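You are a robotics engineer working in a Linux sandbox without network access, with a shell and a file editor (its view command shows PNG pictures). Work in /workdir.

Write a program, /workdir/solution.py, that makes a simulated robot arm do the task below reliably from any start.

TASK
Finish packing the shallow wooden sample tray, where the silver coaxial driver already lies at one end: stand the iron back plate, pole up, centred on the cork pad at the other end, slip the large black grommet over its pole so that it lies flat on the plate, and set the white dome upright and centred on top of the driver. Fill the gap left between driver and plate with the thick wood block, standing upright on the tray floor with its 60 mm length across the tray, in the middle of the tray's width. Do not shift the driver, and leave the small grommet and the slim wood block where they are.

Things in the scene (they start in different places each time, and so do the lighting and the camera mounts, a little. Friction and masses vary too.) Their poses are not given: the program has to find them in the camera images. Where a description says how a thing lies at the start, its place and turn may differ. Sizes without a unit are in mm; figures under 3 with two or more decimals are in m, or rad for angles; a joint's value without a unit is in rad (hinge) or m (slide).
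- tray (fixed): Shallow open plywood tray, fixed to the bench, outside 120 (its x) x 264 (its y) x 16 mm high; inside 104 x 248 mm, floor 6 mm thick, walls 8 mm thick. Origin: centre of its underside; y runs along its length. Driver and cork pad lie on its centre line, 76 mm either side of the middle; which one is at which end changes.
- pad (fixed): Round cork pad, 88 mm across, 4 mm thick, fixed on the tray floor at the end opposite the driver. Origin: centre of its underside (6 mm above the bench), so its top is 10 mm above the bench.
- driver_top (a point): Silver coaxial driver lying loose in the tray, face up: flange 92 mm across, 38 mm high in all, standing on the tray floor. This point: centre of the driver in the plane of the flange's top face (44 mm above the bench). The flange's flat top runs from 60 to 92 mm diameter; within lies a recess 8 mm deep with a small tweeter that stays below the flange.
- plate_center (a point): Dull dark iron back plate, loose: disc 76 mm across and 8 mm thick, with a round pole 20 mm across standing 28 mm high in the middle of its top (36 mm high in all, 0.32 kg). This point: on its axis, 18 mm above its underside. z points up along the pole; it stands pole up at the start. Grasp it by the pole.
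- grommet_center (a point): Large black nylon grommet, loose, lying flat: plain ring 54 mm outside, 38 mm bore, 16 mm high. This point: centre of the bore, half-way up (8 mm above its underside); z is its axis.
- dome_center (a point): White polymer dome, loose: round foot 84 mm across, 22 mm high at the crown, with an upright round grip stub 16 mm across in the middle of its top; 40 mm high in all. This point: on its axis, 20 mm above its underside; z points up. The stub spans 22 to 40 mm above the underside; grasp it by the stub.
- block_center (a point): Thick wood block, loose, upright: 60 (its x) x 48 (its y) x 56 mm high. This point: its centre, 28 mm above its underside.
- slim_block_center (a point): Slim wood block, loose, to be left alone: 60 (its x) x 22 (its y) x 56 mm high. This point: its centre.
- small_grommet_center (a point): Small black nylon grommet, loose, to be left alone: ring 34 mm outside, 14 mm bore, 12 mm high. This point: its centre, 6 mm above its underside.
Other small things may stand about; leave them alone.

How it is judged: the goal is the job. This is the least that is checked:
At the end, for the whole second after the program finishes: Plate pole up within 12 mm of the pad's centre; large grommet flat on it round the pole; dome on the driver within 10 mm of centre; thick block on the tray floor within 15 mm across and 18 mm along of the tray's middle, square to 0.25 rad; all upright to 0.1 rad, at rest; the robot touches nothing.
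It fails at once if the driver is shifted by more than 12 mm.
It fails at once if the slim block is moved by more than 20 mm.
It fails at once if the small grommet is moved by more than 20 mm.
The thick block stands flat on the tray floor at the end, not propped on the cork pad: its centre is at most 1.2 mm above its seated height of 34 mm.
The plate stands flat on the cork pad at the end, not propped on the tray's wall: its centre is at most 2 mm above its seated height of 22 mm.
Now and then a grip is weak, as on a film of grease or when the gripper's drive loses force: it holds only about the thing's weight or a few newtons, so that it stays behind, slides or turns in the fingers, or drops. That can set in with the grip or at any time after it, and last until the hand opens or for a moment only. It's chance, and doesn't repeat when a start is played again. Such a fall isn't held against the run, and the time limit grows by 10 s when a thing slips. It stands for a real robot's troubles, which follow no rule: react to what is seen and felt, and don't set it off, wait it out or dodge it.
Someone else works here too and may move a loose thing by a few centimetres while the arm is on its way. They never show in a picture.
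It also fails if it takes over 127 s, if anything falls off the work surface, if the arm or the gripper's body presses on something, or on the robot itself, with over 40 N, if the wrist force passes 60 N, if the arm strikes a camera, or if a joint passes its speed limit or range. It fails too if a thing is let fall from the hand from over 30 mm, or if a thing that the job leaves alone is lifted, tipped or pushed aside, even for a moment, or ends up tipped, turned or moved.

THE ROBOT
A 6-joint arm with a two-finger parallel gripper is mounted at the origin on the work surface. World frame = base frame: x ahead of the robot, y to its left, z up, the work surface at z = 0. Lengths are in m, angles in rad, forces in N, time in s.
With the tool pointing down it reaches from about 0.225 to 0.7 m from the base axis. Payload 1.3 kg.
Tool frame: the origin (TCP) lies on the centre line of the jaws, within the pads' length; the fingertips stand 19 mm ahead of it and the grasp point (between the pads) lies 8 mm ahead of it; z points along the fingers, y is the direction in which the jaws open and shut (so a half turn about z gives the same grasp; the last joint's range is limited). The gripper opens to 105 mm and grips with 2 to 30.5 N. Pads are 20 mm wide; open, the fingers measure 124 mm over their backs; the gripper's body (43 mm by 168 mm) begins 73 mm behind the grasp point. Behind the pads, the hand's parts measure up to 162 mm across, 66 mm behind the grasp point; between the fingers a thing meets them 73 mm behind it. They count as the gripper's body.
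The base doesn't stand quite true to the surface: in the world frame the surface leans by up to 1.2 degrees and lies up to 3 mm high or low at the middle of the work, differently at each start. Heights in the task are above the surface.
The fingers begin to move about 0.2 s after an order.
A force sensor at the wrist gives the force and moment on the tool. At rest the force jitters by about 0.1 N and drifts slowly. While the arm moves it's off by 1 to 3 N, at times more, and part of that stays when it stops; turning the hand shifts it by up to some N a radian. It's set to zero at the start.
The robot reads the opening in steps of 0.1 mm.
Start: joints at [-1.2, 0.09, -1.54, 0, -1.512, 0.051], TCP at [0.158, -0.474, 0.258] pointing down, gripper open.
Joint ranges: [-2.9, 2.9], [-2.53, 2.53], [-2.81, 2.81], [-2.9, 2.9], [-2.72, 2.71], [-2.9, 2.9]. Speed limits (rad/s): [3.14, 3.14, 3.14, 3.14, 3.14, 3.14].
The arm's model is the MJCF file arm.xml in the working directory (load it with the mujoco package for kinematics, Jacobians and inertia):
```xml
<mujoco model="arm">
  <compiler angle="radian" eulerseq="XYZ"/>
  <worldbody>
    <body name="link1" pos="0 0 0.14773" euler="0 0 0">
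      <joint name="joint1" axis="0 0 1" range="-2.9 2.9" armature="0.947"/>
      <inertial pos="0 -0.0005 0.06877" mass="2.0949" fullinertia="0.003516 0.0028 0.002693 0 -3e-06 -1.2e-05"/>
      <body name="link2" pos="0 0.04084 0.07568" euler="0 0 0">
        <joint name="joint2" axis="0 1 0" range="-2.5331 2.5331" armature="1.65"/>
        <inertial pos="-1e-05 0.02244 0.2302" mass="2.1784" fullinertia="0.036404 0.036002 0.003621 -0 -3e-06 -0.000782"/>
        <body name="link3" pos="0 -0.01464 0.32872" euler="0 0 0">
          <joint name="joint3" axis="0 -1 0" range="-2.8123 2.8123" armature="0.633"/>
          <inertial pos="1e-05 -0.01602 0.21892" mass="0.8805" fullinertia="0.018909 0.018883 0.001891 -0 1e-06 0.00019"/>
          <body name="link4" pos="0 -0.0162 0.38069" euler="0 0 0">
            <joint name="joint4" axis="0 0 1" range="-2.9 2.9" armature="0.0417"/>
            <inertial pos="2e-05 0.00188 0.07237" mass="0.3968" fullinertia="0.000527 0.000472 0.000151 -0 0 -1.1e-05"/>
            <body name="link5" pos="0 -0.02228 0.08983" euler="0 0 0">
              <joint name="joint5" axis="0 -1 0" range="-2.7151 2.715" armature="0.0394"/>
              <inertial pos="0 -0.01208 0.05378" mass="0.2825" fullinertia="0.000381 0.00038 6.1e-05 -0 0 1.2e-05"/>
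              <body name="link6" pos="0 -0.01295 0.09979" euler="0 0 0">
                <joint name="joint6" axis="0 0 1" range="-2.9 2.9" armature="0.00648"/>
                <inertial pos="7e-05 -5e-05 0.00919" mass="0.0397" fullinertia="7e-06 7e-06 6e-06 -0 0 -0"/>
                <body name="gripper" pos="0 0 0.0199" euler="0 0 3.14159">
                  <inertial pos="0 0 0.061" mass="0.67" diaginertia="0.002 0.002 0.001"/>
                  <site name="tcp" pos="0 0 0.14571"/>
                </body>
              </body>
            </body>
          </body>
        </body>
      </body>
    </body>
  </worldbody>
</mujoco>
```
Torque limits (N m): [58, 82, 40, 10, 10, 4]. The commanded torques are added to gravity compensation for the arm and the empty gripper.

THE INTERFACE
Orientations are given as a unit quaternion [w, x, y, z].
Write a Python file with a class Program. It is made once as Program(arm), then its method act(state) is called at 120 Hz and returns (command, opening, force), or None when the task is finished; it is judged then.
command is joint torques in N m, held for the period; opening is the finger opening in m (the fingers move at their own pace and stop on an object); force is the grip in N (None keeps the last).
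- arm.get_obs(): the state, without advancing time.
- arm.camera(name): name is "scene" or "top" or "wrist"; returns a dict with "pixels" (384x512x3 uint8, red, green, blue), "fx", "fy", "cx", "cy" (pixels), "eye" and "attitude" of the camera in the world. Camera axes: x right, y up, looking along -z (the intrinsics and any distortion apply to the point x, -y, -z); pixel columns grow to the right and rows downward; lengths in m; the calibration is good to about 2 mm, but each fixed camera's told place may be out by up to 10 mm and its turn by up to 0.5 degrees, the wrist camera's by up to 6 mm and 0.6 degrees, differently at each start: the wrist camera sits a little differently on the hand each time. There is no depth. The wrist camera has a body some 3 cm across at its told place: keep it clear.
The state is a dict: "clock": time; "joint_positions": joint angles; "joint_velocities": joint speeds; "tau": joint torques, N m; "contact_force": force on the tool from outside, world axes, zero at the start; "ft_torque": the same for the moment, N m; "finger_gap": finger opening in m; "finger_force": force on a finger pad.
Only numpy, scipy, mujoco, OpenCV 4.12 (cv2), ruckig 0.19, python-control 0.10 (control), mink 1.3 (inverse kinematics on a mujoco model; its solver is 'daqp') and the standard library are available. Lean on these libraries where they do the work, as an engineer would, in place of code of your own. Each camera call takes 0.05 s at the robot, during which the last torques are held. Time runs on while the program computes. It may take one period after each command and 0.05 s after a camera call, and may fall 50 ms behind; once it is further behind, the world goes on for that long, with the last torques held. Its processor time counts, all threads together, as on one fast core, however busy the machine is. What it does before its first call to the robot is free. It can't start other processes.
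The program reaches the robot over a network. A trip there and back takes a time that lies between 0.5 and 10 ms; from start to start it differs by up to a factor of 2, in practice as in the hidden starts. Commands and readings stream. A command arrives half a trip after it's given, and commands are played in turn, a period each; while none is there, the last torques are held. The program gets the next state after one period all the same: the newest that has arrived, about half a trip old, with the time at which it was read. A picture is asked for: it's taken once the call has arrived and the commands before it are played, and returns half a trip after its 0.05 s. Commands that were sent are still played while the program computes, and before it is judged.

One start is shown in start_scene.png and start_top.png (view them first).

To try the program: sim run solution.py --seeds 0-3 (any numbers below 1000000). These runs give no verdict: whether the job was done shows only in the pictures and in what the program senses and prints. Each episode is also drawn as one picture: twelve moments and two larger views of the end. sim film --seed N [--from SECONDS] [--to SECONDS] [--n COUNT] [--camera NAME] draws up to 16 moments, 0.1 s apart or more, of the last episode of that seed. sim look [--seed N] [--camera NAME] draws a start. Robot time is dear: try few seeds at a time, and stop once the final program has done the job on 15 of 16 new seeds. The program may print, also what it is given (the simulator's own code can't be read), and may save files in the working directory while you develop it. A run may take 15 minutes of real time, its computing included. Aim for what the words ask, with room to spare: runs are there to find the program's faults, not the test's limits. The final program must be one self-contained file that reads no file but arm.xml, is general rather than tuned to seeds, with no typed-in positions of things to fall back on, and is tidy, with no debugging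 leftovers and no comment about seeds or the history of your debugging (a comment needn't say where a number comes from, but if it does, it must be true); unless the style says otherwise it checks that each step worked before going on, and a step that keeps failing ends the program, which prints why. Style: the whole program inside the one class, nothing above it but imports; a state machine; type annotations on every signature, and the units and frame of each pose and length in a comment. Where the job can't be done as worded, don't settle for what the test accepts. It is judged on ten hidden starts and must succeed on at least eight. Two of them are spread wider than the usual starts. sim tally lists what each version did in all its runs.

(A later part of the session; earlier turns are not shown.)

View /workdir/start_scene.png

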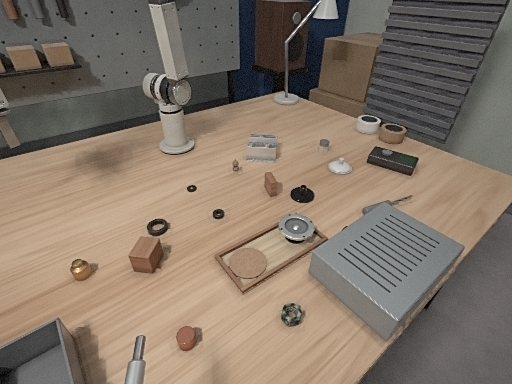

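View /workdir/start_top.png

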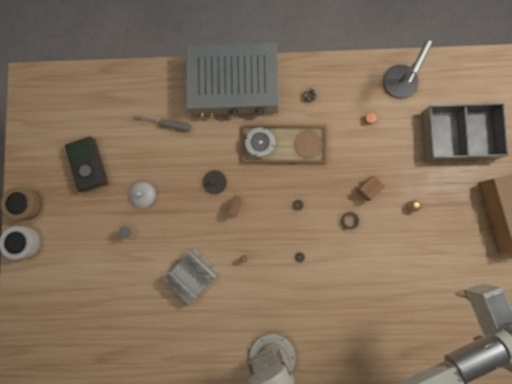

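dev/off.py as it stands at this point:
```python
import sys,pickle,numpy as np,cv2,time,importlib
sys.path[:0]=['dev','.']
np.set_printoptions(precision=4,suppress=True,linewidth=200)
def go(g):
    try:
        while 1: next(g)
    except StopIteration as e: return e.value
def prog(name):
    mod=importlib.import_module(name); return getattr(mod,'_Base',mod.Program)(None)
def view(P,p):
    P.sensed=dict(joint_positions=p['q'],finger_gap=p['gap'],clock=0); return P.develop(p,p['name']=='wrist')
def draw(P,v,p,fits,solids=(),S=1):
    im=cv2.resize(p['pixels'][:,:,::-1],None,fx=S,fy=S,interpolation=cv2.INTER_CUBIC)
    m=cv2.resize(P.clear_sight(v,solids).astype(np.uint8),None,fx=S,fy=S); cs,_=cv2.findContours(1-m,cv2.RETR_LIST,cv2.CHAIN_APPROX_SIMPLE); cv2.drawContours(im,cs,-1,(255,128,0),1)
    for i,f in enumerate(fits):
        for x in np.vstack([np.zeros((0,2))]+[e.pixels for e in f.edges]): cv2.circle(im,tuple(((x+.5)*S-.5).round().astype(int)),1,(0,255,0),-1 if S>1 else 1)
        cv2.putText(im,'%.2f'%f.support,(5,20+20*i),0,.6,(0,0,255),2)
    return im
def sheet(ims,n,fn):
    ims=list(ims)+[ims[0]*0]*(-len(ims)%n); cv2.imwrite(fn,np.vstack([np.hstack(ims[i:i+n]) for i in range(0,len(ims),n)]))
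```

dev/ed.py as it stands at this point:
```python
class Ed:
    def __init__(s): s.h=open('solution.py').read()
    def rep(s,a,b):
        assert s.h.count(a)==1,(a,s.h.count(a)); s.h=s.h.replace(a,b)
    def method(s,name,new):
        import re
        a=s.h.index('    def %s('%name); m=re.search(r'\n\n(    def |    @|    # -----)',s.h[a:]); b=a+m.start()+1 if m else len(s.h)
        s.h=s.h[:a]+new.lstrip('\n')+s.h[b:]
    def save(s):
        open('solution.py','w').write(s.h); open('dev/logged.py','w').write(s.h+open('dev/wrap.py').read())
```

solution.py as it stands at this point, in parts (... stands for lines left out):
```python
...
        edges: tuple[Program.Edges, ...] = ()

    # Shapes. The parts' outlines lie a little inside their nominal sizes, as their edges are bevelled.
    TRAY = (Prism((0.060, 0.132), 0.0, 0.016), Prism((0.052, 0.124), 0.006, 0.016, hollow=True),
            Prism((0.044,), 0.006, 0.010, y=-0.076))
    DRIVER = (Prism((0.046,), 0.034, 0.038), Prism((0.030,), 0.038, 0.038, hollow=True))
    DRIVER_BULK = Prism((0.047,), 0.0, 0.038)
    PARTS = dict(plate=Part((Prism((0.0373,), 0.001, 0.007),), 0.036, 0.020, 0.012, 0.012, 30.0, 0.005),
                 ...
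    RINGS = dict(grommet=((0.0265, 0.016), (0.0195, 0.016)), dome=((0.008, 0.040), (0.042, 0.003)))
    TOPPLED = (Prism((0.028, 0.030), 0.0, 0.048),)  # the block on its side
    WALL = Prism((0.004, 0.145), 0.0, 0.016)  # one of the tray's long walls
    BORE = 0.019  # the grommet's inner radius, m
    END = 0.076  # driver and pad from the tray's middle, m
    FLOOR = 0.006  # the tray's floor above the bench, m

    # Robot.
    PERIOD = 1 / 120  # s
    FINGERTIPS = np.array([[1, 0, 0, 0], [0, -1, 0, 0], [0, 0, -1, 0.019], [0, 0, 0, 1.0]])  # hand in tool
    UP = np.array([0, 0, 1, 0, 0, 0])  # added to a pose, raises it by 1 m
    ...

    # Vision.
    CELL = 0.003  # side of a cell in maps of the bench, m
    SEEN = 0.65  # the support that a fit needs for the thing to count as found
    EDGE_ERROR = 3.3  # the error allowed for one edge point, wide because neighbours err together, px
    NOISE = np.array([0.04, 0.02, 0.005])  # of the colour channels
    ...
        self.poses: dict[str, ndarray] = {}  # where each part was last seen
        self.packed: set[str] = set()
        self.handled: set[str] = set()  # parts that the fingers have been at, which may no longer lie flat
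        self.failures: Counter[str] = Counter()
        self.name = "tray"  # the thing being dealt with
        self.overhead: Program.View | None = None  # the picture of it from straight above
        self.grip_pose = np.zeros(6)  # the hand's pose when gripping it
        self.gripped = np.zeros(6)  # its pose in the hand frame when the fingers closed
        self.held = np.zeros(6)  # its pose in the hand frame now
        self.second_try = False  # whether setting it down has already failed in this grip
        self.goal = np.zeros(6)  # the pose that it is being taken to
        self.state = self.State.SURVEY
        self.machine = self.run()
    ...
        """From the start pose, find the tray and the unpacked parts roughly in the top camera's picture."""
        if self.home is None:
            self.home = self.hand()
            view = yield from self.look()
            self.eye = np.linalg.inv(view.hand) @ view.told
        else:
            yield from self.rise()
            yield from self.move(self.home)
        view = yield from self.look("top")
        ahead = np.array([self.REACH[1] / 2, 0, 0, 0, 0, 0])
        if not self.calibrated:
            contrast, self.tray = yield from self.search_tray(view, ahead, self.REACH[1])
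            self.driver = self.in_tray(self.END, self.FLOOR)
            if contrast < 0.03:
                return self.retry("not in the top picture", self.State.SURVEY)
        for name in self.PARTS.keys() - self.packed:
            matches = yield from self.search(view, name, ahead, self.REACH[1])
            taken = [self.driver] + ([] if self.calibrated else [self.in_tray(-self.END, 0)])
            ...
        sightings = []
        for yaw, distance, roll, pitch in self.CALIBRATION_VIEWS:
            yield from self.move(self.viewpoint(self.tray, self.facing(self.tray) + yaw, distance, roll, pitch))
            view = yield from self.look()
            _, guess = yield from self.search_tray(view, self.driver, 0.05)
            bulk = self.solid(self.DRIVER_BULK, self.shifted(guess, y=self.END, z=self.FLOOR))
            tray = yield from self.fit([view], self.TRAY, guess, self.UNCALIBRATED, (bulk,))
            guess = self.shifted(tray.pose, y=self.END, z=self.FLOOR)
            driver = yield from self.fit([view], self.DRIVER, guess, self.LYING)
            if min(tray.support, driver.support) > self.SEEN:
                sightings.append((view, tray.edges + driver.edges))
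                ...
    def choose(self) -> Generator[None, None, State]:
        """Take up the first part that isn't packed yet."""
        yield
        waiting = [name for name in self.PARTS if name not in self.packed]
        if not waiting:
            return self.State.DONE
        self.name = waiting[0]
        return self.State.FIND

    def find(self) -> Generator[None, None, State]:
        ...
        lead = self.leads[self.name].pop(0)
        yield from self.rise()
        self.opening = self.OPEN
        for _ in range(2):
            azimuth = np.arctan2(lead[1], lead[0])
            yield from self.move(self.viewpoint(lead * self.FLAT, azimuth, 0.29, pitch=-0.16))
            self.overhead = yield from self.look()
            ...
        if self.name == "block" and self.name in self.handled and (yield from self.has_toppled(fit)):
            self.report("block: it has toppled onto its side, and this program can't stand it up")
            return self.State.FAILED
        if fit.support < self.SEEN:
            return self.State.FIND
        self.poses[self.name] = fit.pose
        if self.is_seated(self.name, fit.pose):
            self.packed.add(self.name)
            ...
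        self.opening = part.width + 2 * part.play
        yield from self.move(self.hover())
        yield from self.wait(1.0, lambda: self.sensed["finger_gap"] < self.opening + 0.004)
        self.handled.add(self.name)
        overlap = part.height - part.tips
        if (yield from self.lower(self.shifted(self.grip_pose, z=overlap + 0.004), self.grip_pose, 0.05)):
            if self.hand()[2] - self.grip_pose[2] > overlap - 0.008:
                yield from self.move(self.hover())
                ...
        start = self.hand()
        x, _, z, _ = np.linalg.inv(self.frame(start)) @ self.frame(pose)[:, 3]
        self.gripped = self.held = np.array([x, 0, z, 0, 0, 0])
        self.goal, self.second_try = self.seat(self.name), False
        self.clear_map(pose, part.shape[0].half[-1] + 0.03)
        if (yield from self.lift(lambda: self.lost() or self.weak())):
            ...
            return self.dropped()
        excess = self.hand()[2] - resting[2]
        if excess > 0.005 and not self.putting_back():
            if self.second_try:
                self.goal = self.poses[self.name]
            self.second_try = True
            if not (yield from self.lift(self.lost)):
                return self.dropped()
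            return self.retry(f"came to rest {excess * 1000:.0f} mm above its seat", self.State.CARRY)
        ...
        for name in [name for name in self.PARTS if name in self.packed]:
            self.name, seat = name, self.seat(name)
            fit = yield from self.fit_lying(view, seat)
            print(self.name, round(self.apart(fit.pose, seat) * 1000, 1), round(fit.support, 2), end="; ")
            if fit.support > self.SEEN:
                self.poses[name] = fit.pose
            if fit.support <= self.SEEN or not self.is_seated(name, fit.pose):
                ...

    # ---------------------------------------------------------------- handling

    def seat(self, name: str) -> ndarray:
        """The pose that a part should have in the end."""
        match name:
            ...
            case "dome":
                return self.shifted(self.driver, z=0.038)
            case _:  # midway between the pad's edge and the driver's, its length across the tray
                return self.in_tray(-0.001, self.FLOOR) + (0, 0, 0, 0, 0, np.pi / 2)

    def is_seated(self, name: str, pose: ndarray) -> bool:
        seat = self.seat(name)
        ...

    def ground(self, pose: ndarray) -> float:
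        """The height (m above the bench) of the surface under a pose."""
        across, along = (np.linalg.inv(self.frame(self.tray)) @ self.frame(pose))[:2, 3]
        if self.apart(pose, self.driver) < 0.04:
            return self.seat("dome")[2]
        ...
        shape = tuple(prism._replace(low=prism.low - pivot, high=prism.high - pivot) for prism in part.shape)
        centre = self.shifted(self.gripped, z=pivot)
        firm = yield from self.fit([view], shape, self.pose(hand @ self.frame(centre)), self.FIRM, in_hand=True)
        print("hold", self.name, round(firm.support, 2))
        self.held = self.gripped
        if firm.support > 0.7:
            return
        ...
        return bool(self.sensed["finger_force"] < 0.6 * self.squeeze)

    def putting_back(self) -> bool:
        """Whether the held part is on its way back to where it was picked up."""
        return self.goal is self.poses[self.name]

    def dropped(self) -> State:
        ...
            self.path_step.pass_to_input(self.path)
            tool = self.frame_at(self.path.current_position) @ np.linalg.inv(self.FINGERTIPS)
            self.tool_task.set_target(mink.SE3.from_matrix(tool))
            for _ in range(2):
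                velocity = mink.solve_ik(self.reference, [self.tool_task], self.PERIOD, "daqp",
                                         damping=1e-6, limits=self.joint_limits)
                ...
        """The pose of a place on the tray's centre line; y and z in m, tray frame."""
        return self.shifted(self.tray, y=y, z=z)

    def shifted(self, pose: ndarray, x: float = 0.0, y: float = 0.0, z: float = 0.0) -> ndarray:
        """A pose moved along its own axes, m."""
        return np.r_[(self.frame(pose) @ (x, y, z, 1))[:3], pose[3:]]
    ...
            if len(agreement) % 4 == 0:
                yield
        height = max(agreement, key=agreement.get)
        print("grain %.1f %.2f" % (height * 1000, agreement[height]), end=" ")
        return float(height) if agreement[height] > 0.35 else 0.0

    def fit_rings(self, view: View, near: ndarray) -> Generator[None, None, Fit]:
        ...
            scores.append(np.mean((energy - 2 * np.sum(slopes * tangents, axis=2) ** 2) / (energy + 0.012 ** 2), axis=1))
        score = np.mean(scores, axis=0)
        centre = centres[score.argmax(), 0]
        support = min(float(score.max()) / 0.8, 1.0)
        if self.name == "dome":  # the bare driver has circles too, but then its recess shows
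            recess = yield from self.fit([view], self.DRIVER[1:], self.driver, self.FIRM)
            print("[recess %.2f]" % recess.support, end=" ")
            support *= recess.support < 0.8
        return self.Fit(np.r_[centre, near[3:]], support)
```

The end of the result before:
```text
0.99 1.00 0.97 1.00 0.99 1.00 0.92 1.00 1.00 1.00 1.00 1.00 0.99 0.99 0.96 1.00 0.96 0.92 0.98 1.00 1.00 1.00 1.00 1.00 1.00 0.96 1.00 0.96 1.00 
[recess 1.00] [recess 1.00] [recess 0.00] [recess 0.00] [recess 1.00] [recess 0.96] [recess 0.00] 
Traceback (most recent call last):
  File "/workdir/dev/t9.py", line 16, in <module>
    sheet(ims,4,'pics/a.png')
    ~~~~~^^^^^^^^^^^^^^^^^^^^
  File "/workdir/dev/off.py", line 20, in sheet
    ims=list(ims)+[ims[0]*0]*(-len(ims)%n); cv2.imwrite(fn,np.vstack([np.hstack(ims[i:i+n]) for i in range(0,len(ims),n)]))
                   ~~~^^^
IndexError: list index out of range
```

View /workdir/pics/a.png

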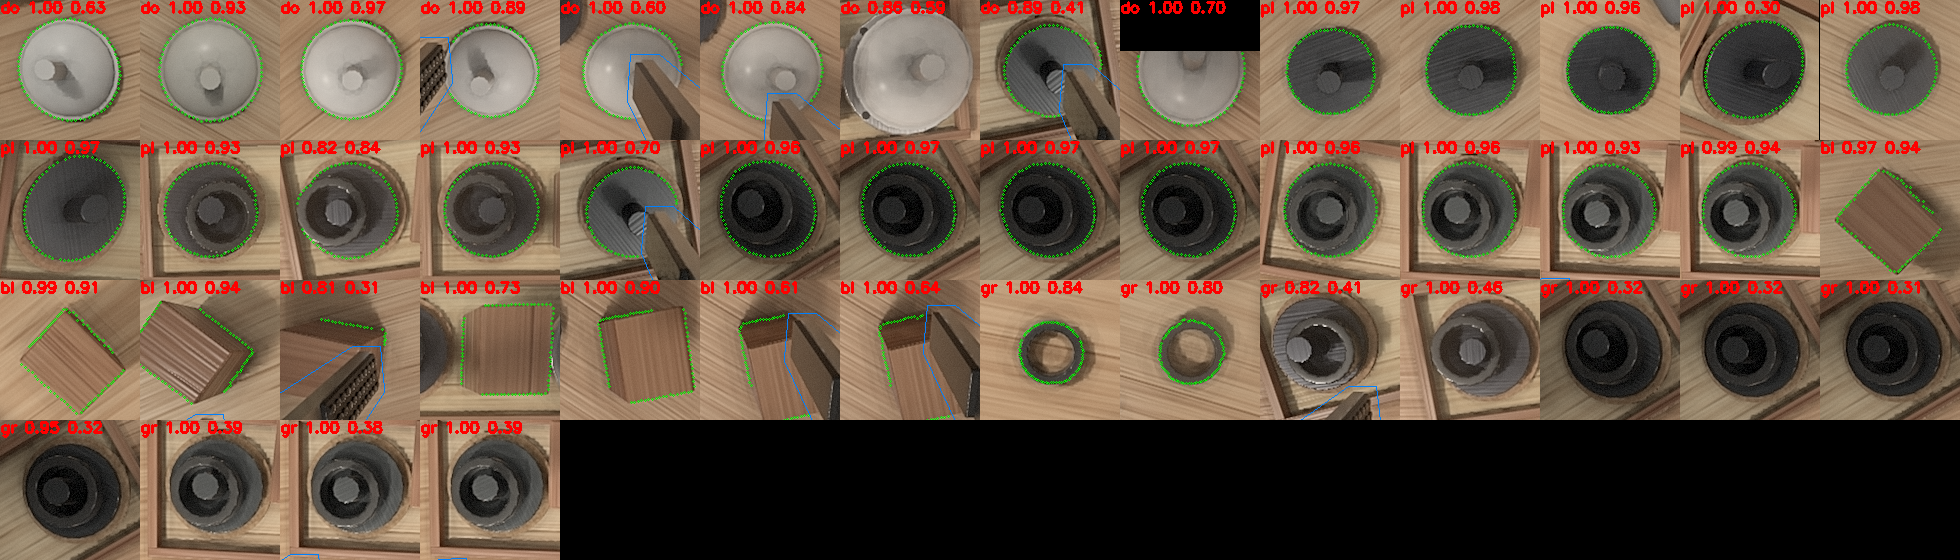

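```bash
cd /workdir; cat > dev/t11.py <<'E'
from off import *
import glob
for fn in sorted(glob.glob('data/run_[34]*.pkl')):
  log,pics,ex,fits=pickle.load(open(fn,'rb')); P=prog('solution'); P.bench=pics[-1]['bench']; on=False; was=0
  for i,(st,w,tau,tag,op) in enumerate(log):
    n=tag.split(':')[1]
    if op>0: was=0; on=False; continue
    sq=P.PARTS[n].squeeze; was=was or st['finger_force']>.9*sq
    if was and not on and st['finger_force']<.85*sq:
        on=True; P.sensed=st; print(fn,tag,st['clock'],'z %.0f'%(P.hand()[2]*1e3),[(round(l[0]['finger_force'],1),round(l[0]['finger_gap']*1e3,1)) for l in log[i:i+60:8]])
for fn in ['data/run_367438.pkl','data/run_378631.pkl']:
  log,pics,ex,fits=pickle.load(open(fn,'rb')); P=prog('solution'); P.bench,P.mount=pics[-1]['bench'],pics[-1]['mount']
  vs=[view(P,pics[i]) for i in (2,6)]; cells=P.cells(np.array([.83,.05]),.05,.001); sc={}
  for h in np.arange(.03,.14,.002):
    a,b=[P.flatten(v,v.colours[...,0]-cv2.GaussianBlur(v.colours[...,0],(0,0),5),cells,h) for v in vs]; sc[round(h,3)]=np.vdot(a,b)/np.linalg.norm(a)/np.linalg.norm(b)
  print(sorted(sc.items(),key=lambda x:-x[1])[:4])
E
python dev/t11.py
```

```text
data/run_378631.pkl CARRY:plate 16.6917 z 107 [(8.9, 19.7), (0.0, 22.9), (0.0, 21.2), (0.0, 9.8), (0.0, 2.5), (0.0, 0.6), (0.0, 0.5), (0.0, 0.5)]
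data/run_378631.pkl CARRY:grommet 36.6667 z 99 [(4.3, 53.6), (0.0, 56.9), (0.0, 55.1), (0.0, 43.9), (0.0, 29.6), (0.0, 14.6), (0.0, 3.7), (0.0, 0.9)]
data/run_378631.pkl CARRY:dome 45.3833 z 120 [(5.4, 15.6), (0.0, 18.8), (0.0, 16.0), (0.0, 5.4), (0.0, 1.3), (0.0, 0.5), (0.0, 2.1), (0.0, 12.9)]
data/run_378631.pkl CARRY:block 53.8083 z 123 [(0.4, 60.1), (0.0, 63.1), (0.0, 61.2), (0.0, 49.8), (0.0, 35.6), (0.0, 20.6), (0.0, 10.3), (0.0, 20.2)]
data/run_389472.pkl CARRY:plate 14.9917 z 107 [(9.4, 19.7), (0.0, 22.9), (0.0, 20.0), (0.0, 8.2), (0.0, 2.0), (0.0, 0.5), (0.0, 0.5), (0.0, 0.5)]
data/run_389472.pkl CARRY:grommet 33.5 z 99 [(3.8, 52.9), (0.0, 56.6), (0.0, 53.9), (0.0, 42.1), (0.0, 27.7), (0.0, 12.8), (0.0, 3.2), (0.0, 0.8)]
data/run_389472.pkl CARRY:dome 51.075 z 120 [(5.3, 15.6), (0.0, 18.8), (0.0, 16.0), (0.0, 5.4), (0.0, 1.3), (0.0, 0.5), (0.0, 2.1), (0.0, 12.9)]
data/run_389472.pkl CARRY:block 67.6083 z 123 [(0.0, 60.1), (0.0, 63.1), (0.0, 60.0), (0.0, 48.1), (0.0, 33.7), (0.0, 18.7), (0.0, 11.0), (0.0, 21.8)]
data/run_389472.pkl GRIP:block 78.2417 z 27 [(18.7, 59.9), (9.6, 59.9), (9.2, 59.9), (9.2, 59.9), (9.2, 59.9), (9.2, 59.9), (9.2, 59.9), (9.2, 59.9)]
data/run_401955.pkl GRIP:dome 36.7667 z 25 [(18.7, 15.3), (4.5, 15.8), (4.1, 15.8), (4.1, 15.8), (4.1, 15.8), (4.1, 15.8), (4.1, 15.8), (4.1, 15.8)]
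data/run_403105.pkl CARRY:plate 15.7333 z 107 [(8.9, 19.7), (0.0, 22.9), (0.0, 20.0), (0.0, 8.2), (0.0, 2.0), (0.0, 0.5), (0.0, 0.5), (0.0, 0.5)]
data/run_403105.pkl CARRY:grommet 34.2 z 99 [(4.3, 54.1), (0.0, 57.0), (0.0, 54.1), (0.0, 42.1), (0.0, 27.7), (0.0, 12.8), (0.0, 3.2), (0.0, 0.8)]
data/run_403105.pkl CARRY:dome 42.3417 z 120 [(5.5, 15.4), (0.0, 18.8), (0.0, 16.0), (0.0, 5.4), (0.0, 1.3), (0.0, 0.5), (0.0, 2.1), (0.0, 12.9)]
data/run_403105.pkl GRIP:block 57.6167 z 26 [(19.1, 59.9), (10.6, 59.9), (10.3, 59.9), (10.2, 59.9), (10.2, 59.9), (10.2, 59.9), (10.2, 59.9), (10.2, 59.9)]
data/run_403105.pkl CARRY:block 68.75 z 123 [(0.2, 60.1), (0.0, 63.1), (0.0, 60.0), (0.0, 48.1), (0.0, 33.7), (0.0, 18.7), (0.0, 11.0), (0.0, 21.8)]
[(np.float64(0.08), np.float32(0.9083031)), (np.float64(0.082), np.float32(0.90589035)), (np.float64(0.078), np.float32(0.9027225)), (np.float64(0.084), np.float32(0.89040697))]
[(np.float64(0.076), np.float32(0.97808194)), (np.float64(0.074), np.float32(0.972694)), (np.float64(0.078), np.float32(0.97244036)), (np.float64(0.072), np.float32(0.9606103))]
```

```bash
cd /workdir; cat > /tmp/p.py <<'E'
import sys,re; sys.path.insert(0,'dev')
from ed import Ed
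e=Ed()
for s in ['''            print(self.name, round(self.apart(fit.pose, seat) * 1000, 1), round(fit.support, 2), end="; ")\n''','''        print()\n''','''        print("hold", self.name, round(firm.support, 2))\n''','''        print("grain %.1f %.2f" % (height * 1000, agreement[height]), end=" ")\n''','''            print("[recess %.2f]" % recess.support, end=" ")\n''']: e.rep(s,'')
e.rep("SEEN = 0.65","SEEN = 0.7"); e.rep("score.max()) / 0.8","score.max()) / 0.75")
e.rep('''        waiting = [name for name in self.PARTS if name not in self.packed]
        if not waiting:
            return self.State.DONE
        self.name = waiting[0]
''','''        if not self.waiting():
            return self.State.DONE if self.checked else self.State.CHECK
        self.name = self.waiting()[0]
''')
e.rep("for name in self.PARTS.keys() - self.packed:","for name in self.waiting():")
e.rep('''    def seat(self''','''    def waiting(self) -> list[str]:
        """The parts that are still to be packed, in the order of packing."""
        return [name for name in self.PARTS if name not in self.packed]

    def seat(self''')
e.rep("        self.handled.add(self.name)\n","        self.handled.add(self.name)\n        self.checked = False\n")
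e.rep("        self.failures: Counter","        self.checked = False  # whether the whole tray has been looked at since a part was last touched\n        self.failures: Counter")
e.rep('''        view = yield from self.look()
        for name in [name''','''        view = yield from self.look()
        self.checked = True
        if "dome" not in self.packed:
            driver = yield from self.fit([view], self.DRIVER, self.driver, self.LYING)
            if driver.support > 0.85:
                self.driver[:2] = driver.pose[:2]
        for name in [name''')
e.rep('''                return self.in_tray(-0.001, self.FLOOR) + (0, 0, 0, 0, 0, np.pi / 2)
''','''                driver_edge = self.in_tray_frame(self.driver)[1] - self.DRIVER[0].half[0]
                pad_edge = self.PAD.y + self.PAD.half[0]
                return self.in_tray((driver_edge + pad_edge) / 2, self.FLOOR) + (0, 0, 0, 0, 0, np.pi / 2)
''')
e.rep("across, along = (np.linalg.inv(self.frame(self.tray)) @ self.frame(pose))[:2, 3]","across, along = self.in_tray_frame(pose)")
e.rep('''    def shifted(self''','''    def in_tray_frame(self, pose: ndarray) -> ndarray:
        """A pose's x and y in the tray frame, m."""
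        return (np.linalg.inv(self.frame(self.tray)) @ self.frame(pose))[:2, 3]

    def shifted(self''')
e.rep('''    TRAY = (Prism((0.060, 0.132), 0.0, 0.016), Prism((0.052, 0.124), 0.006, 0.016, hollow=True),
            Prism((0.044,), 0.006, 0.010, y=-0.076))
''','''    END = 0.076  # driver and pad from the tray's middle, m
    FLOOR = 0.006  # the tray's floor above the bench, m
    PAD = Prism((0.044,), FLOOR, 0.010, y=-END)  # m, tray frame
    TRAY = (Prism((0.060, 0.132), 0.0, 0.016), Prism((0.052, 0.124), FLOOR, 0.016, hollow=True), PAD)  # m, tray frame
''')
e.rep('''grommet's inner radius, m
    END = 0.076  # driver and pad from the tray's middle, m
    FLOOR = 0.006  # the tray's floor above the bench, m
''','''grommet's inner radius, m
''')
e.rep("        for _ in range(2):\n            azimuth","        for _ in range(3):\n            azimuth")
e.rep('''        if fit.support < self.SEEN:
            return self.State.FIND
''','''        if fit.support < self.SEEN or not centred:
            return self.State.FIND
''')
e.rep('''        self.second_try = False  # whether setting it down has already failed in this grip
''','''        self.refusals = 0  # how often it has failed to go down to its seat in this grip
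''')
e.rep("self.goal, self.second_try = self.seat(self.name), False","self.goal, self.refusals = self.seat(self.name), 0")
e.rep('''            if self.second_try:
                self.goal = self.poses[self.name]
            self.second_try = True
''','''            self.refusals += 1
            if self.putting_back():
                self.goal = self.poses[self.name]
''')
e.rep('''on its way back to where it was picked up."""
        return self.goal is self.poses[self.name]''','''on its way back to where it was picked up, to be gripped afresh."""
        return self.refusals >= 2''')
e.save()
E
python /tmp/p.py; cat -n solution.py; awk 'length>120{print NR": "length}' solution.py
```

```text
     1	from __future__ import annotations
     2	
     3	import itertools
     4	from collections import Counter, deque
     5	from collections.abc import Callable, Generator
     6	from enum import Enum, auto
     7	from typing import Any, NamedTuple
     8	
     9	import cv2
    10	import mink
    11	import mujoco
    12	import numpy as np
    13	import ruckig
    14	from numpy import ndarray
    15	from scipy.optimize import least_squares
    16	from scipy.spatial.transform import Rotation
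    17	
    18	
    19	class Program:
    20	    """Packs the sample tray: plate on the pad, grommet on the plate, dome on the driver, block between.
    21	
    22	    Units are m, rad, N and s, and px in pictures. The frames:
    23	      world   the robot's base frame.
    24	      bench   the world frame, leaned and raised so that the work surface is z = 0.
    25	      hand    origin midway between the fingertips, z up along the fingers, y along the jaws' travel,
    26	              x towards the wrist camera.
    27	      part    origin at the centre of the part's underside, z up.
    28	      tray    origin at the centre of its underside, +y towards the driver.
    29	      camera  x right, y down, z ahead.
    30	    A pose is [x, y, z, roll, pitch, yaw] (m, rad), in the bench frame unless a comment says otherwise.
    31	    A frame is the same thing as a 4x4 matrix.
    32	
    33	    Each state of the machine is a generator: it yields once per control period and returns the next
    34	    state. Long computations yield too, so that the servo keeps running.
    35	    """
    36	
    37	    class State(Enum):
    38	        SURVEY = auto()
    39	        CALIBRATE = auto()
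    40	        CHOOSE = auto()
    41	        FIND = auto()
    42	        APPROACH = auto()
    43	        GRIP = auto()
    44	        CARRY = auto()
    45	        SET_DOWN = auto()
    46	        CHECK = auto()
    47	        DONE = auto()
    48	        FAILED = auto()
    49	
    50	    class Prism(NamedTuple):
    51	        """An upright outline that shows as an edge in pictures; m, part frame."""
    52	        half: tuple[float, ...]  # a radius, or half the length and half the width
    53	        low: float
    54	        high: float
    55	        hollow: bool = False
    56	        y: float = 0.0
    57	
    58	    class Part(NamedTuple):
    59	        """A thing to pack and how it is gripped; m, part frame."""
    60	        shape: tuple[Program.Prism, ...]
    61	        height: float
    62	        width: float  # between the fingers
    63	        play: float  # between it and each finger before they close
    64	        tips: float  # height of the fingertips
    65	        squeeze: float  # N
    66	        tolerance: float  # how far from its seat it may end
    67	
    68	    class View(NamedTuple):
    69	        """A picture and where it was taken from."""
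    70	        colours: ndarray  # per pixel: log brightness, greyness, redness
    71	        relief: ndarray  # the same, less the colour of the bench around
    72	        lens: ndarray  # 3x3 camera matrix, px
    73	        told: ndarray  # camera frame in the world, as told
    74	        on_wrist: bool
    75	        hand: ndarray  # hand frame in the world
    76	        gap: float  # finger opening, m
    77	
    78	    class Edges(NamedTuple):
    79	        """The edges found along one prism's outline in one picture."""
    80	        points: ndarray  # outline points that have a distinct edge; m, part frame
    81	        pixels: ndarray  # where each edge was found, px
    82	        normals: ndarray  # its unit normal in the picture
    83	        sought: int  # how many points were visible, with or without an edge
    84	
    85	    class Fit(NamedTuple):
    86	        """A shape matched to pictures."""
    87	        pose: ndarray
    88	        support: float  # how well the pictures bear it out, from 0 to 1
    89	        edges: tuple[Program.Edges, ...] = ()
    90	
    91	    # Shapes. The parts' outlines lie a little inside their nominal sizes, as their edges are bevelled.
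    92	    END = 0.076  # driver and pad from the tray's middle, m
    93	    FLOOR = 0.006  # the tray's floor above the bench, m
    94	    PAD = Prism((0.044,), FLOOR, 0.010, y=-END)  # m, tray frame
    95	    TRAY = (Prism((0.060, 0.132), 0.0, 0.016), Prism((0.052, 0.124), FLOOR, 0.016, hollow=True), PAD)  # m, tray frame
    96	    DRIVER = (Prism((0.046,), 0.034, 0.038), Prism((0.030,), 0.038, 0.038, hollow=True))
    97	    DRIVER_BULK = Prism((0.047,), 0.0, 0.038)
    98	    PARTS = dict(plate=Part((Prism((0.0373,), 0.001, 0.007),), 0.036, 0.020, 0.012, 0.012, 30.0, 0.005),
    99	                 grommet=Part((Prism((0.0263,), 0.001, 0.015),), 0.016, 0.054, 0.006, 0.004, 20.0, 0.011),
   100	                 dome=Part((Prism((0.042,), 0.0, 0.003),), 0.040, 0.016, 0.012, 0.0245, 25.0, 0.005),
   101	                 block=Part((Prism((0.0237, 0.0297), 0.0005, 0.0555),), 0.056, 0.060, 0.006, 0.028, 25.0, 0.005))
   102	    # Circles (radius, height; m, part frame) that still show when a part lies on something of its own colour.
   103	    RINGS = dict(grommet=((0.0265, 0.016), (0.0195, 0.016)), dome=((0.008, 0.040), (0.042, 0.003)))
   104	    TOPPLED = (Prism((0.028, 0.030), 0.0, 0.048),)  # the block on its side
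   105	    WALL = Prism((0.004, 0.145), 0.0, 0.016)  # one of the tray's long walls
   106	    BORE = 0.019  # the grommet's inner radius, m
   107	
   108	    # Robot.
   109	    PERIOD = 1 / 120  # s
   110	    FINGERTIPS = np.array([[1, 0, 0, 0], [0, -1, 0, 0], [0, 0, -1, 0.019], [0, 0, 0, 1.0]])  # hand in tool
   111	    UP = np.array([0, 0, 1, 0, 0, 0])  # added to a pose, raises it by 1 m
   112	    FLAT = np.array([1, 1, 0, 0, 0, 1])  # multiplied into a pose, lays it flat on the bench
   113	    OPEN = 0.105  # m
   114	    REACH = (0.21, 0.74)  # from the base axis, m
   115	    TURN = 2.6  # the hand's largest yaw from the arm's direction, rad
   116	    TRAVEL_HEIGHT = 0.125  # of the fingertips above the bench, m
   117	    CARRY_HEIGHT = 0.095  # of a held part's underside above the bench, m
   118	    RETRIES = 7  # failed steps allowed for each part
   119	    SPEED = np.array([1.1, 0.35, 0.35, 1.0, 1.0, 1.8])  # path coordinates, m/s and rad/s
   120	    DRY_FRICTION = np.array([1.7, 4.7, 1.95, 0.45, 0.45, 0.15])  # first guess, N m
   121	    VISCOUS_FRICTION = np.array([1.4, 4.0, 0.8, 0.4, 0.4, 0.17])  # N m s/rad
   122	    STICKING = np.array([0.5, 0.5, 0.5, 2.0, 2.0, 4.0]) * 1e-3  # error at which a stuck joint is pushed on, rad
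   123	    TORQUE = np.array([30.0, 40.0, 20.0, 5.0, 5.0, 2.0])  # largest command, N m
   124	
   125	    # Vision.
   126	    CELL = 0.003  # side of a cell in maps of the bench, m
   127	    SEEN = 0.7  # the support that a fit needs for the thing to count as found
   128	    EDGE_ERROR = 3.3  # the error allowed for one edge point, wide because neighbours err together, px
   129	    NOISE = np.array([0.04, 0.02, 0.005])  # of the colour channels
   130	    MIRRORING = np.array([0.0, 0.1, 0.0])  # what the bench, mirrored in a part's side, does to them
   131	    SHADOW = np.array([0.5, 0.08, 0.0])  # how they change across the edge of a shadow
   132	    # How far a pose may be from its guess; m and rad, part frame.
   133	    LYING = np.array([1.0, 1.0, 0.0005, 0.003, 0.003, 1.0])
   134	    LEANING = np.array([1.0, 1.0, 0.01, 0.3, 0.3, 1.0])
   135	    FIRM = np.array([0.0005, 0.0005, 0.001, 0.01, 0.01, 0.02])
   136	    SLIPPED = np.array([0.001, 0.0005, 0.01, 0.01, 0.1, 0.02])
   137	    UNCALIBRATED = np.array([1.0, 1.0, 0.02, 0.03, 0.03, 1.0])
   138	    # Yaw from facing the tray (rad), distance (m), roll and pitch of the hand (rad).
   139	    CALIBRATION_VIEWS = ((1.57, 0.38, 0.0, -0.28), (0.0, 0.30, 0.35, -0.2), (0.0, 0.30, 0.0, 0.12),
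   140	                         (0.0, 0.30, -0.35, -0.2), (-1.57, 0.38, 0.0, 0.0))
   141	
   142	    def __init__(self, arm: Any) -> None:
   143	        cv2.setNumThreads(1)
   144	        self.arm = arm
   145	        self.model = mujoco.MjModel.from_xml_path("arm.xml")
   146	        self.model.opt.gravity[:] = 0  # the robot compensates gravity itself
   147	        self.data = mujoco.MjData(self.model)
   148	        self.reference = mink.Configuration(self.model)
   149	        self.tool_task = mink.FrameTask("tcp", "site", position_cost=1.0, orientation_cost=0.3)
   150	        self.joint_limits = [mink.ConfigurationLimit(self.model, min_distance_from_limits=0.05),
   151	                             mink.VelocityLimit(self.model, {f"joint{i}": 2.6 for i in range(1, 7)})]
   152	        self.planner = ruckig.Ruckig(6, self.PERIOD)
   153	        self.path = ruckig.InputParameter(6)
   154	        self.path.synchronization = ruckig.Synchronization.Phase
   155	        self.path_step = ruckig.OutputParameter(6)
   156	        self.moving = False
   157	        self.wanted: deque[ndarray] = deque(maxlen=4)  # the latest joint references, rad
   158	        self.friction = self.DRY_FRICTION.copy()  # N m
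   159	        self.integral = np.zeros(6)  # N m
   160	        self.forces: deque[ndarray] = deque(maxlen=4)  # the latest wrist forces; N, world axes
   161	        self.opening = self.OPEN  # m
   162	        self.squeeze = 20.0  # N
   163	        self.sensed: dict[str, Any] = {}
   164	
   165	        self.bench = np.eye(4)  # bench frame in the world
   166	        self.mount = np.eye(4)  # the wrist camera's true frame in its told frame
   167	        self.tray = np.zeros(6)  # pose
   168	        self.driver = np.zeros(6)  # pose
   169	        self.eye = np.eye(4)  # the wrist camera's told frame in the hand frame
   170	        self.home: ndarray | None = None  # the hand's pose at the start, out of the top camera's way
   171	        self.calibrated = False
   172	        self.map = np.empty((0, 0))  # clutter on the bench, 0 to 1 for each cell
   173	        self.map_cells = np.empty((0, 0, 2))  # m, bench frame
   174	        self.leads: dict[str, list[ndarray]] = {}  # poses near which each part may lie, likeliest first
   175	        self.poses: dict[str, ndarray] = {}  # where each part was last seen
   176	        self.packed: set[str] = set()
   177	        self.handled: set[str] = set()  # parts that the fingers have been at, which may no longer lie flat
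   178	        self.checked = False  # whether the whole tray has been looked at since a part was last touched
   179	        self.failures: Counter[str] = Counter()
   180	        self.name = "tray"  # the thing being dealt with
   181	        self.overhead: Program.View | None = None  # the picture of it from straight above
   182	        self.grip_pose = np.zeros(6)  # the hand's pose when gripping it
   183	        self.gripped = np.zeros(6)  # its pose in the hand frame when the fingers closed
   184	        self.held = np.zeros(6)  # its pose in the hand frame now
   185	        self.refusals = 0  # how often it has failed to go down to its seat in this grip
   186	        self.goal = np.zeros(6)  # the pose that it is being taken to
   187	        self.state = self.State.SURVEY
   188	        self.machine = self.run()
   189	
   190	    def act(self, state: dict[str, Any]) -> tuple[ndarray, float, float] | None:
   191	        self.sensed = state
   192	        self.forces.append(np.asarray(state["contact_force"]))
   193	        if not self.wanted:
   194	            self.halt()
   195	        if next(self.machine, "finished") == "finished":
   196	            return None
   197	        self.advance()
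   198	        return self.servo(), self.opening, self.squeeze
   199	
   200	    # ---------------------------------------------------------------- the state machine
   201	
   202	    def run(self) -> Generator[None, None, None]:
   203	        while self.state not in (self.State.DONE, self.State.FAILED):
   204	            self.state = yield from getattr(self, self.state.name.lower())()
   205	        yield from self.rise()
   206	        yield from self.settle()
   207	        self.report("the tray is packed" if self.state is self.State.DONE else "giving up")
   208	
   209	    def report(self, message: str) -> None:
   210	        print(f"{self.sensed['clock']:6.1f} s  {message}")
   211	
   212	    def retry(self, why: str, state: State) -> State:
   213	        """Note a step that failed. Go on with `state`, unless the same part has failed too often."""
   214	        self.report(f"{self.name}: {why}")
   215	        self.failures[self.name] += 1
   216	        return state if self.failures[self.name] <= self.RETRIES else self.State.FAILED
   217	
   218	    def survey(self) -> Generator[None, None, State]:
   219	        """From the start pose, find the tray and the unpacked parts roughly in the top camera's picture."""
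   220	        if self.home is None:
   221	            self.home = self.hand()
   222	            view = yield from self.look()
   223	            self.eye = np.linalg.inv(view.hand) @ view.told
   224	        else:
   225	            yield from self.rise()
   226	            yield from self.move(self.home)
   227	        view = yield from self.look("top")
   228	        ahead = np.array([self.REACH[1] / 2, 0, 0, 0, 0, 0])
   229	        if not self.calibrated:
   230	            contrast, self.tray = yield from self.search_tray(view, ahead, self.REACH[1])
   231	            self.driver = self.in_tray(self.END, self.FLOOR)
   232	            if contrast < 0.03:
   233	                return self.retry("not in the top picture", self.State.SURVEY)
   234	        for name in self.waiting():
   235	            matches = yield from self.search(view, name, ahead, self.REACH[1])
   236	            taken = [self.driver] + ([] if self.calibrated else [self.in_tray(-self.END, 0)])
   237	            self.leads[name] = [pose for score, pose in matches
   238	                                if score > 0.4 and all(self.apart(pose, place) > 0.04 for place in taken)][:2]
   239	            if name in self.handled:
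   240	                self.leads[name].append(self.seat(name))
   241	        self.map_cells = self.cells(ahead, self.REACH[1])
   242	        self.map = self.flatten(view, self.likeness(view, "clutter"), self.map_cells, 0.02)
   243	        return self.State.CHOOSE if self.calibrated else self.State.CALIBRATE
   244	
   245	    def calibrate(self) -> Generator[None, None, State]:
   246	        """Look at the tray from several sides; solve for it, the driver, the bench and the camera's mount."""
   247	        sightings = []
   248	        for yaw, distance, roll, pitch in self.CALIBRATION_VIEWS:
   249	            yield from self.move(self.viewpoint(self.tray, self.facing(self.tray) + yaw, distance, roll, pitch))
   250	            view = yield from self.look()
   251	            _, guess = yield from self.search_tray(view, self.driver, 0.05)
   252	            bulk = self.solid(self.DRIVER_BULK, self.shifted(guess, y=self.END, z=self.FLOOR))
< truncated lines 253-889 >
...  889	    @staticmethod
   890	    def likeness(view: View, name: str) -> ndarray:
   891	        """How much each pixel looks like the named thing, from 0 to 1."""
   892	        light, grey, red = cv2.split(view.relief)
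   893	        match name:
   894	            case "driver":
   895	                cues = [grey / 0.35]
   896	            case "dome":
   897	                cues = [grey / 0.35, (light + 0.4) / 0.3]
   898	            case "plate":
   899	                cues = [grey / 0.25, -light / 0.25]
   900	            case "grommet":
   901	                cues = [(-light - 0.1) / 0.7, (grey + 0.3) / 0.35 if view.on_wrist else np.ones_like(grey)]
   902	            case "block":
   903	                cues = [(red - 0.06 * grey - 0.25 * np.maximum(grey - 0.1, 0) - 0.005) / 0.06]
   904	            case _:  # anything but the bench
   905	                cues = [np.max([(grey - 0.1) / 0.15, (np.abs(red) - 0.012) / 0.02, (-light - 0.5) / 0.4], axis=0)]
   906	        return np.prod(np.clip(cues, 0, 1), axis=0)
   907	
   908	    @staticmethod
   909	    def cells(centre: ndarray, span: float, size: float = CELL) -> ndarray:
   910	        """A square map's cell centres (m, bench frame), `size` m apart, reaching `span` m each way from `centre`."""
   911	        steps = np.arange(-round(span / size), round(span / size) + 1) * size
   912	        return np.dstack(np.meshgrid(centre[0] + steps, centre[1] + steps))
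   913	
   914	    def flatten(self, view: View, image: ndarray, cells: ndarray, z: float) -> ndarray:
   915	        """The image, mapped onto the cells as if it showed the plane z m above the bench."""
   916	        (x, y), size = cells[0, 0], cells[0, 1, 0] - cells[0, 0, 0]
   917	        plane = np.array([[size, 0, x], [0, size, y], [0, 0, z], [0, 0, 1]])
   918	        homography = view.lens @ np.linalg.inv(self.camera(view))[:3] @ plane
   919	        return cv2.warpPerspective(image, homography, cells.shape[1::-1],
   920	                                   flags=cv2.WARP_INVERSE_MAP | cv2.INTER_LINEAR)
   921	
   922	    def search(self, view: View, name: str, near: ndarray,
   923	               span: float) -> Generator[None, None, list[tuple[float, ndarray]]]:
   924	        """The best matches (correlation, pose) of a thing's footprint within `span` m of a pose, at its height."""
   925	        body = self.DRIVER[0] if name == "driver" else self.PARTS[name].shape[0]
   926	        margin = np.linalg.norm(body.half) + 0.015
   927	        cells = self.cells(near, span + margin)
   928	        likeness = self.likeness(view, name) * self.clear_sight(view)
   929	        yield
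   930	        heights = (body.low, body.high) if name != "grommet" else (body.high / 2,)
   931	        plan = np.min([self.flatten(view, likeness, cells, near[2] + z) for z in heights], axis=0)
   932	        offsets = self.cells(np.zeros(2), margin)
   933	        yaws = np.arange(0, np.pi, np.pi / 15) if len(body.half) == 2 else np.zeros(1)
   934	        scores = []
   935	        for yaw in yaws:
   936	            yield
   937	            if len(body.half) == 2:
   938	                turned = offsets @ Rotation.from_euler("z", yaw).as_matrix()[:2, :2]
   939	                distance = (np.abs(turned) - body.half).max(axis=2)
   940	            else:
   941	                distance = np.linalg.norm(offsets, axis=2) - body.half[0]
   942	            weight = (distance < 0.012) / np.sum(distance < 0.012)
   943	            if name == "grommet":
   944	                distance = np.maximum(distance, self.BORE - body.half[0] - distance)
   945	            template = np.clip(0.5 - distance / (1.5 * self.CELL), 0, 1)
   946	            template -= np.sum(template * weight)
   947	            template /= np.sqrt(np.sum(template ** 2 * weight))
   948	            variance = cv2.filter2D(plan ** 2, -1, weight) - cv2.filter2D(plan, -1, weight) ** 2
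   949	            scores.append(cv2.filter2D(plan, -1, template * weight) / np.sqrt(np.maximum(variance, 0) + 0.005))
   950	        radius = np.linalg.norm(cells, axis=2)
   951	        score = np.max(scores, axis=0) * (radius > self.REACH[0]) * (radius < self.REACH[1] + 0.02)
   952	        score *= np.linalg.norm(cells - near[:2], axis=2) < span
   953	        matches = []
   954	        for _ in range(4):
   955	            row, column = np.unravel_index(score.argmax(), score.shape)
   956	            yaw = yaws[np.argmax([layer[row, column] for layer in scores])]
   957	            matches.append((float(score[row, column]), np.r_[cells[row, column], near[2], 0, 0, yaw]))
   958	            cv2.circle(score, (int(column), int(row)), round(0.05 / self.CELL), 0, -1)
   959	        return matches
   960	
   961	    def search_tray(self, view: View, near: ndarray, span: float) -> Generator[None, None, tuple[float, ndarray]]:
   962	        """The tray (contrast, pose): the grey disc within `span` m of a pose that has the tray's walls round it."""
   963	        discs = yield from self.search(view, "driver", np.r_[near[:2], self.FLOOR, 0, 0, 0], span)
   964	        brown = view.relief @ np.array([-0.06, -0.06, 1], np.float32)
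   965	        brown = np.clip(brown, -0.06, 0.06)
   966	        to_camera = np.linalg.inv(self.camera(view))
   967	        yaws = np.radians(np.arange(0, 360, 1.5))
   968	        turns = Rotation.from_euler("z", yaws[:, None]).as_matrix()
   969	        # Rings (m, tray frame) on the walls, the bench outside, the floor inside and the pad, and their weights.
   970	        rings = ((self.Prism((0.056, 0.128), 0, 0.014), 2), (self.Prism((0.068, 0.140), 0, 0.004), -1),
   971	                 (self.Prism((0.035, 0.012), 0, 0.006), -1.5), (self.Prism((0.035,), 0, 0.01, y=-self.END), 0.5))
   972	        trays = []
   973	        for _, disc in discs:
   974	            yield
   975	            contrast = np.zeros(len(yaws))
   976	            for prism, weight in rings:
   977	                plan = self.rim(prism, 48)[0] - (0, self.END)
   978	                points = np.c_[plan, np.full(len(plan), prism.high)] @ turns.mT + np.r_[disc[:2], 0]
   979	                contrast += weight * self.sample(brown, self.project(view, to_camera, points)).mean(axis=1)
   980	            best = contrast.argmax()
   981	            middle = disc[:2] - self.END * turns[best, :2, 1]
   982	            trays.append((float(contrast[best]), np.r_[middle, 0, 0, 0, yaws[best]]))
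   983	        return max(trays, key=lambda tray: tray[0])
   984	
   985	    # ---------------------------------------------------------------- fine fit
   986	
   987	    def tangents(self, view: View, to_camera: ndarray, points: ndarray, outward: ndarray) -> ndarray:
   988	        """Unit vectors in the picture along a level outline, given its points (m) and its normals in plan."""
   989	        ahead = points + 1e-4 * np.c_[-outward[:, 1], outward[:, 0], np.zeros(len(points))]
   990	        steps = self.project(view, to_camera, ahead) - self.project(view, to_camera, points)
   991	        return steps / (np.linalg.norm(steps, axis=1, keepdims=True) + 1e-9)
   992	
   993	    def find_edges(self, view: View, sight: ndarray, prism: Prism, to_camera: ndarray, window: int,
   994	                   shadows: bool) -> Edges:
   995	        """Seek a prism's outline within `window` px of where it should be.
   996	
   997	        The colour contrast across the outline is learnt from the picture, as a linear discriminant.
   998	        With `shadows`, it is made blind to the shadow that a thing casts beside itself.
   999	        """
  1000	        plan, outward = self.rim(prism)
  1001	        eye = np.linalg.inv(to_camera)[:2, 3]
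  1002	        side_shows = np.sum((eye - plan) * outward, axis=1) > 0
  1003	        points = np.c_[plan, np.where(side_shows, prism.low, prism.high)]
  1004	        pixels = self.project(view, to_camera, points)
  1005	        normals = self.tangents(view, to_camera, points, outward)[:, ::-1] * (-1, 1)
  1006	        steps = np.arange(-window - 4, window + 5)
  1007	        lines = pixels[:, None] + steps[:, None] * normals[:, None]
  1008	        visible = self.sample(sight, lines)[:, np.abs(steps) <= 4].min(axis=1) > 0.9
  1009	        if visible.sum() < 8:
  1010	            return self.Edges(points[:0], pixels[:0], normals[:0], 0)
  1011	        points, pixels, normals, lines = points[visible], pixels[visible], normals[visible], lines[visible]
  1012	        profiles = self.sample(view.colours, lines)
  1013	        inner, outer = (profiles[:, (sign * steps >= 2) & (sign * steps <= 5)].mean(axis=1) for sign in (-1, 1))
  1014	        change = np.median(inner - outer, axis=0)
  1015	        scatter = np.cov((inner - outer).T) + np.diag(self.NOISE ** 2)
  1016	        scatter += np.outer(self.SHADOW, self.SHADOW) if shadows else np.diag(self.MIRRORING ** 2)
  1017	        contrast = np.linalg.solve(scatter, change)
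  1018	        signal = profiles @ contrast / (change @ contrast + 1e-9)
  1019	        response = cv2.filter2D(signal, -1, np.array([[0.2, 0.4, 0.4, 0, -0.4, -0.4, -0.2]]))[:, 3:-3]
  1020	        steps = steps[3:-3]
  1021	        peak = 1 + np.argmax((response * (1 - 0.3 * (steps / window) ** 2))[:, 1:-1], axis=1)
  1022	        before, at, after = (response[np.arange(len(peak)), peak + shift] for shift in (-1, 0, 1))
  1023	        offset = steps[peak] + np.clip((after - before) / np.maximum(2 * (2 * at - before - after), 1e-6), -1, 1)
  1024	        distinct = (at > 0.35) & (at * np.sqrt(change @ contrast) > 1.0)
  1025	        pixels = pixels + offset[:, None] * normals
  1026	        return self.Edges(points[distinct], pixels[distinct], normals[distinct], len(points))
  1027	
  1028	    def misses(self, view: View, to_camera: ndarray, edges: Edges) -> ndarray:
  1029	        """How far each outline point lies off its edge, px."""
  1030	        return np.sum((self.project(view, to_camera, edges.points) - edges.pixels) * edges.normals, axis=1)
  1031	
  1032	    def fit(self, views: list[View], shape: tuple[Prism, ...], guess: ndarray, spread: ndarray,
  1033	            hidden: tuple[ndarray, ...] = (), in_hand: bool = False) -> Generator[None, None, Fit]:
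  1034	        """Match a shape to the edges in pictures, leaving out what the `hidden` solids (m, bench frame) cover.
  1035	
  1036	        `spread` (m, rad; part frame) says how far `guess` may be out.
  1037	        """
  1038	        outlines = [(view, self.clear_sight(view, hidden), np.linalg.inv(self.camera(view)) @ self.frame(guess))
  1039	                    for view in views]
  1040	        outlines = [(*outline, prism) for outline in outlines for prism in shape]
  1041	
  1042	        def misses(shift: ndarray) -> ndarray:
  1043	            moved = self.frame(shift)
  1044	            return np.concatenate([self.misses(view, start @ moved, edges)
  1045	                                   for (view, _, start, _), edges in zip(outlines, found)])
  1046	
  1047	        def residuals(shift: ndarray) -> ndarray:
  1048	            off = misses(shift)
  1049	            return np.r_[off / (1 + (4 * off / window) ** 2) ** 0.25 / self.EDGE_ERROR, shift / spread]
  1050	
  1051	        best = np.zeros(6)
  1052	        for window in (9, 6, 4, 4):
  1053	            yield
  1054	            found = tuple(self.find_edges(view, sight, prism, start @ self.frame(best), window, not in_hand)
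  1055	                          for view, sight, start, prism in outlines)
  1056	            if sum(len(edges.points) for edges in found) < 12:
  1057	                return self.Fit(guess, 0.0)
  1058	            best = least_squares(residuals, best, x_scale=[1, 1, 1, 20, 20, 20], method="lm", max_nfev=40,
  1059	                                 xtol=1e-3, ftol=1e-3).x
  1060	        close = np.abs(misses(best)) < 2.3
  1061	        support = close.sum() / max(sum(edges.sought for edges in found), 24)
  1062	        return self.Fit(self.pose(self.frame(guess) @ self.frame(best)), float(support), found)
  1063	
  1064	    def bench_height(self, views: list[View], near: ndarray) -> Generator[None, None, float]:
  1065	        """The height (m, bench frame) at which the wood's grain round a pose agrees in two pictures; 0 if nowhere."""
  1066	        grains = []
  1067	        for view in views:
  1068	            yield
  1069	            light = view.colours[..., 0]
  1070	            bare = cv2.erode((self.likeness(view, "clutter") < 0.3) * self.clear_sight(view), np.ones((9, 9)))
  1071	            grains.append(np.clip(light - cv2.GaussianBlur(light, (0, 0), 3), -0.05, 0.05) * bare)
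  1072	        cells = self.cells(near, 0.12, 0.0009)
  1073	        agreement = {}
  1074	        for height in np.linspace(-0.007, 0.007, 29):
  1075	            first, second = (self.flatten(view, grain, cells, height) for view, grain in zip(views, grains))
  1076	            agreement[height] = np.vdot(first, second) / (np.linalg.norm(first) * np.linalg.norm(second) + 1e-9)
  1077	            if len(agreement) % 4 == 0:
  1078	                yield
  1079	        height = max(agreement, key=agreement.get)
  1080	        return float(height) if agreement[height] > 0.35 else 0.0
  1081	
  1082	    def fit_rings(self, view: View, near: ndarray) -> Generator[None, None, Fit]:
  1083	        """Find the current part near a pose by its circles, whichever way the contrast across them runs."""
  1084	        light = view.colours[..., 0]
  1085	        gradient = np.dstack([cv2.Sobel(light, -1, 1, 0), cv2.Sobel(light, -1, 0, 1)]) / 8
  1086	        to_camera = np.linalg.inv(self.camera(view))
  1087	        steps = np.linspace(-0.014, 0.014, 41)
  1088	        centres = near[:3] + np.dstack(np.meshgrid(steps, steps, 0)).reshape(-1, 1, 3)
  1089	        scores = []
  1090	        for radius, height in self.RINGS[self.name]:
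  1091	            yield
  1092	            plan, outward = self.rim(self.Prism((radius,), height, height), 40)
  1093	            points = np.c_[plan, np.full(len(plan), height)]
  1094	            tangents = self.tangents(view, to_camera, points + near[:3], outward)
  1095	            slopes = self.sample(gradient, self.project(view, to_camera, points + centres))
  1096	            energy = np.sum(slopes ** 2, axis=2)
  1097	            scores.append(np.mean((energy - 2 * np.sum(slopes * tangents, axis=2) ** 2) / (energy + 0.012 ** 2), axis=1))
  1098	        score = np.mean(scores, axis=0)
  1099	        centre = centres[score.argmax(), 0]
  1100	        support = min(float(score.max()) / 0.75, 1.0)
  1101	        if self.name == "dome":  # the bare driver has circles too, but then its recess shows
  1102	            recess = yield from self.fit([view], self.DRIVER[1:], self.driver, self.FIRM)
  1103	            support *= recess.support < 0.8
  1104	        return self.Fit(np.r_[centre, near[3:]], support)
593: 122
596: 124
1097: 121
```

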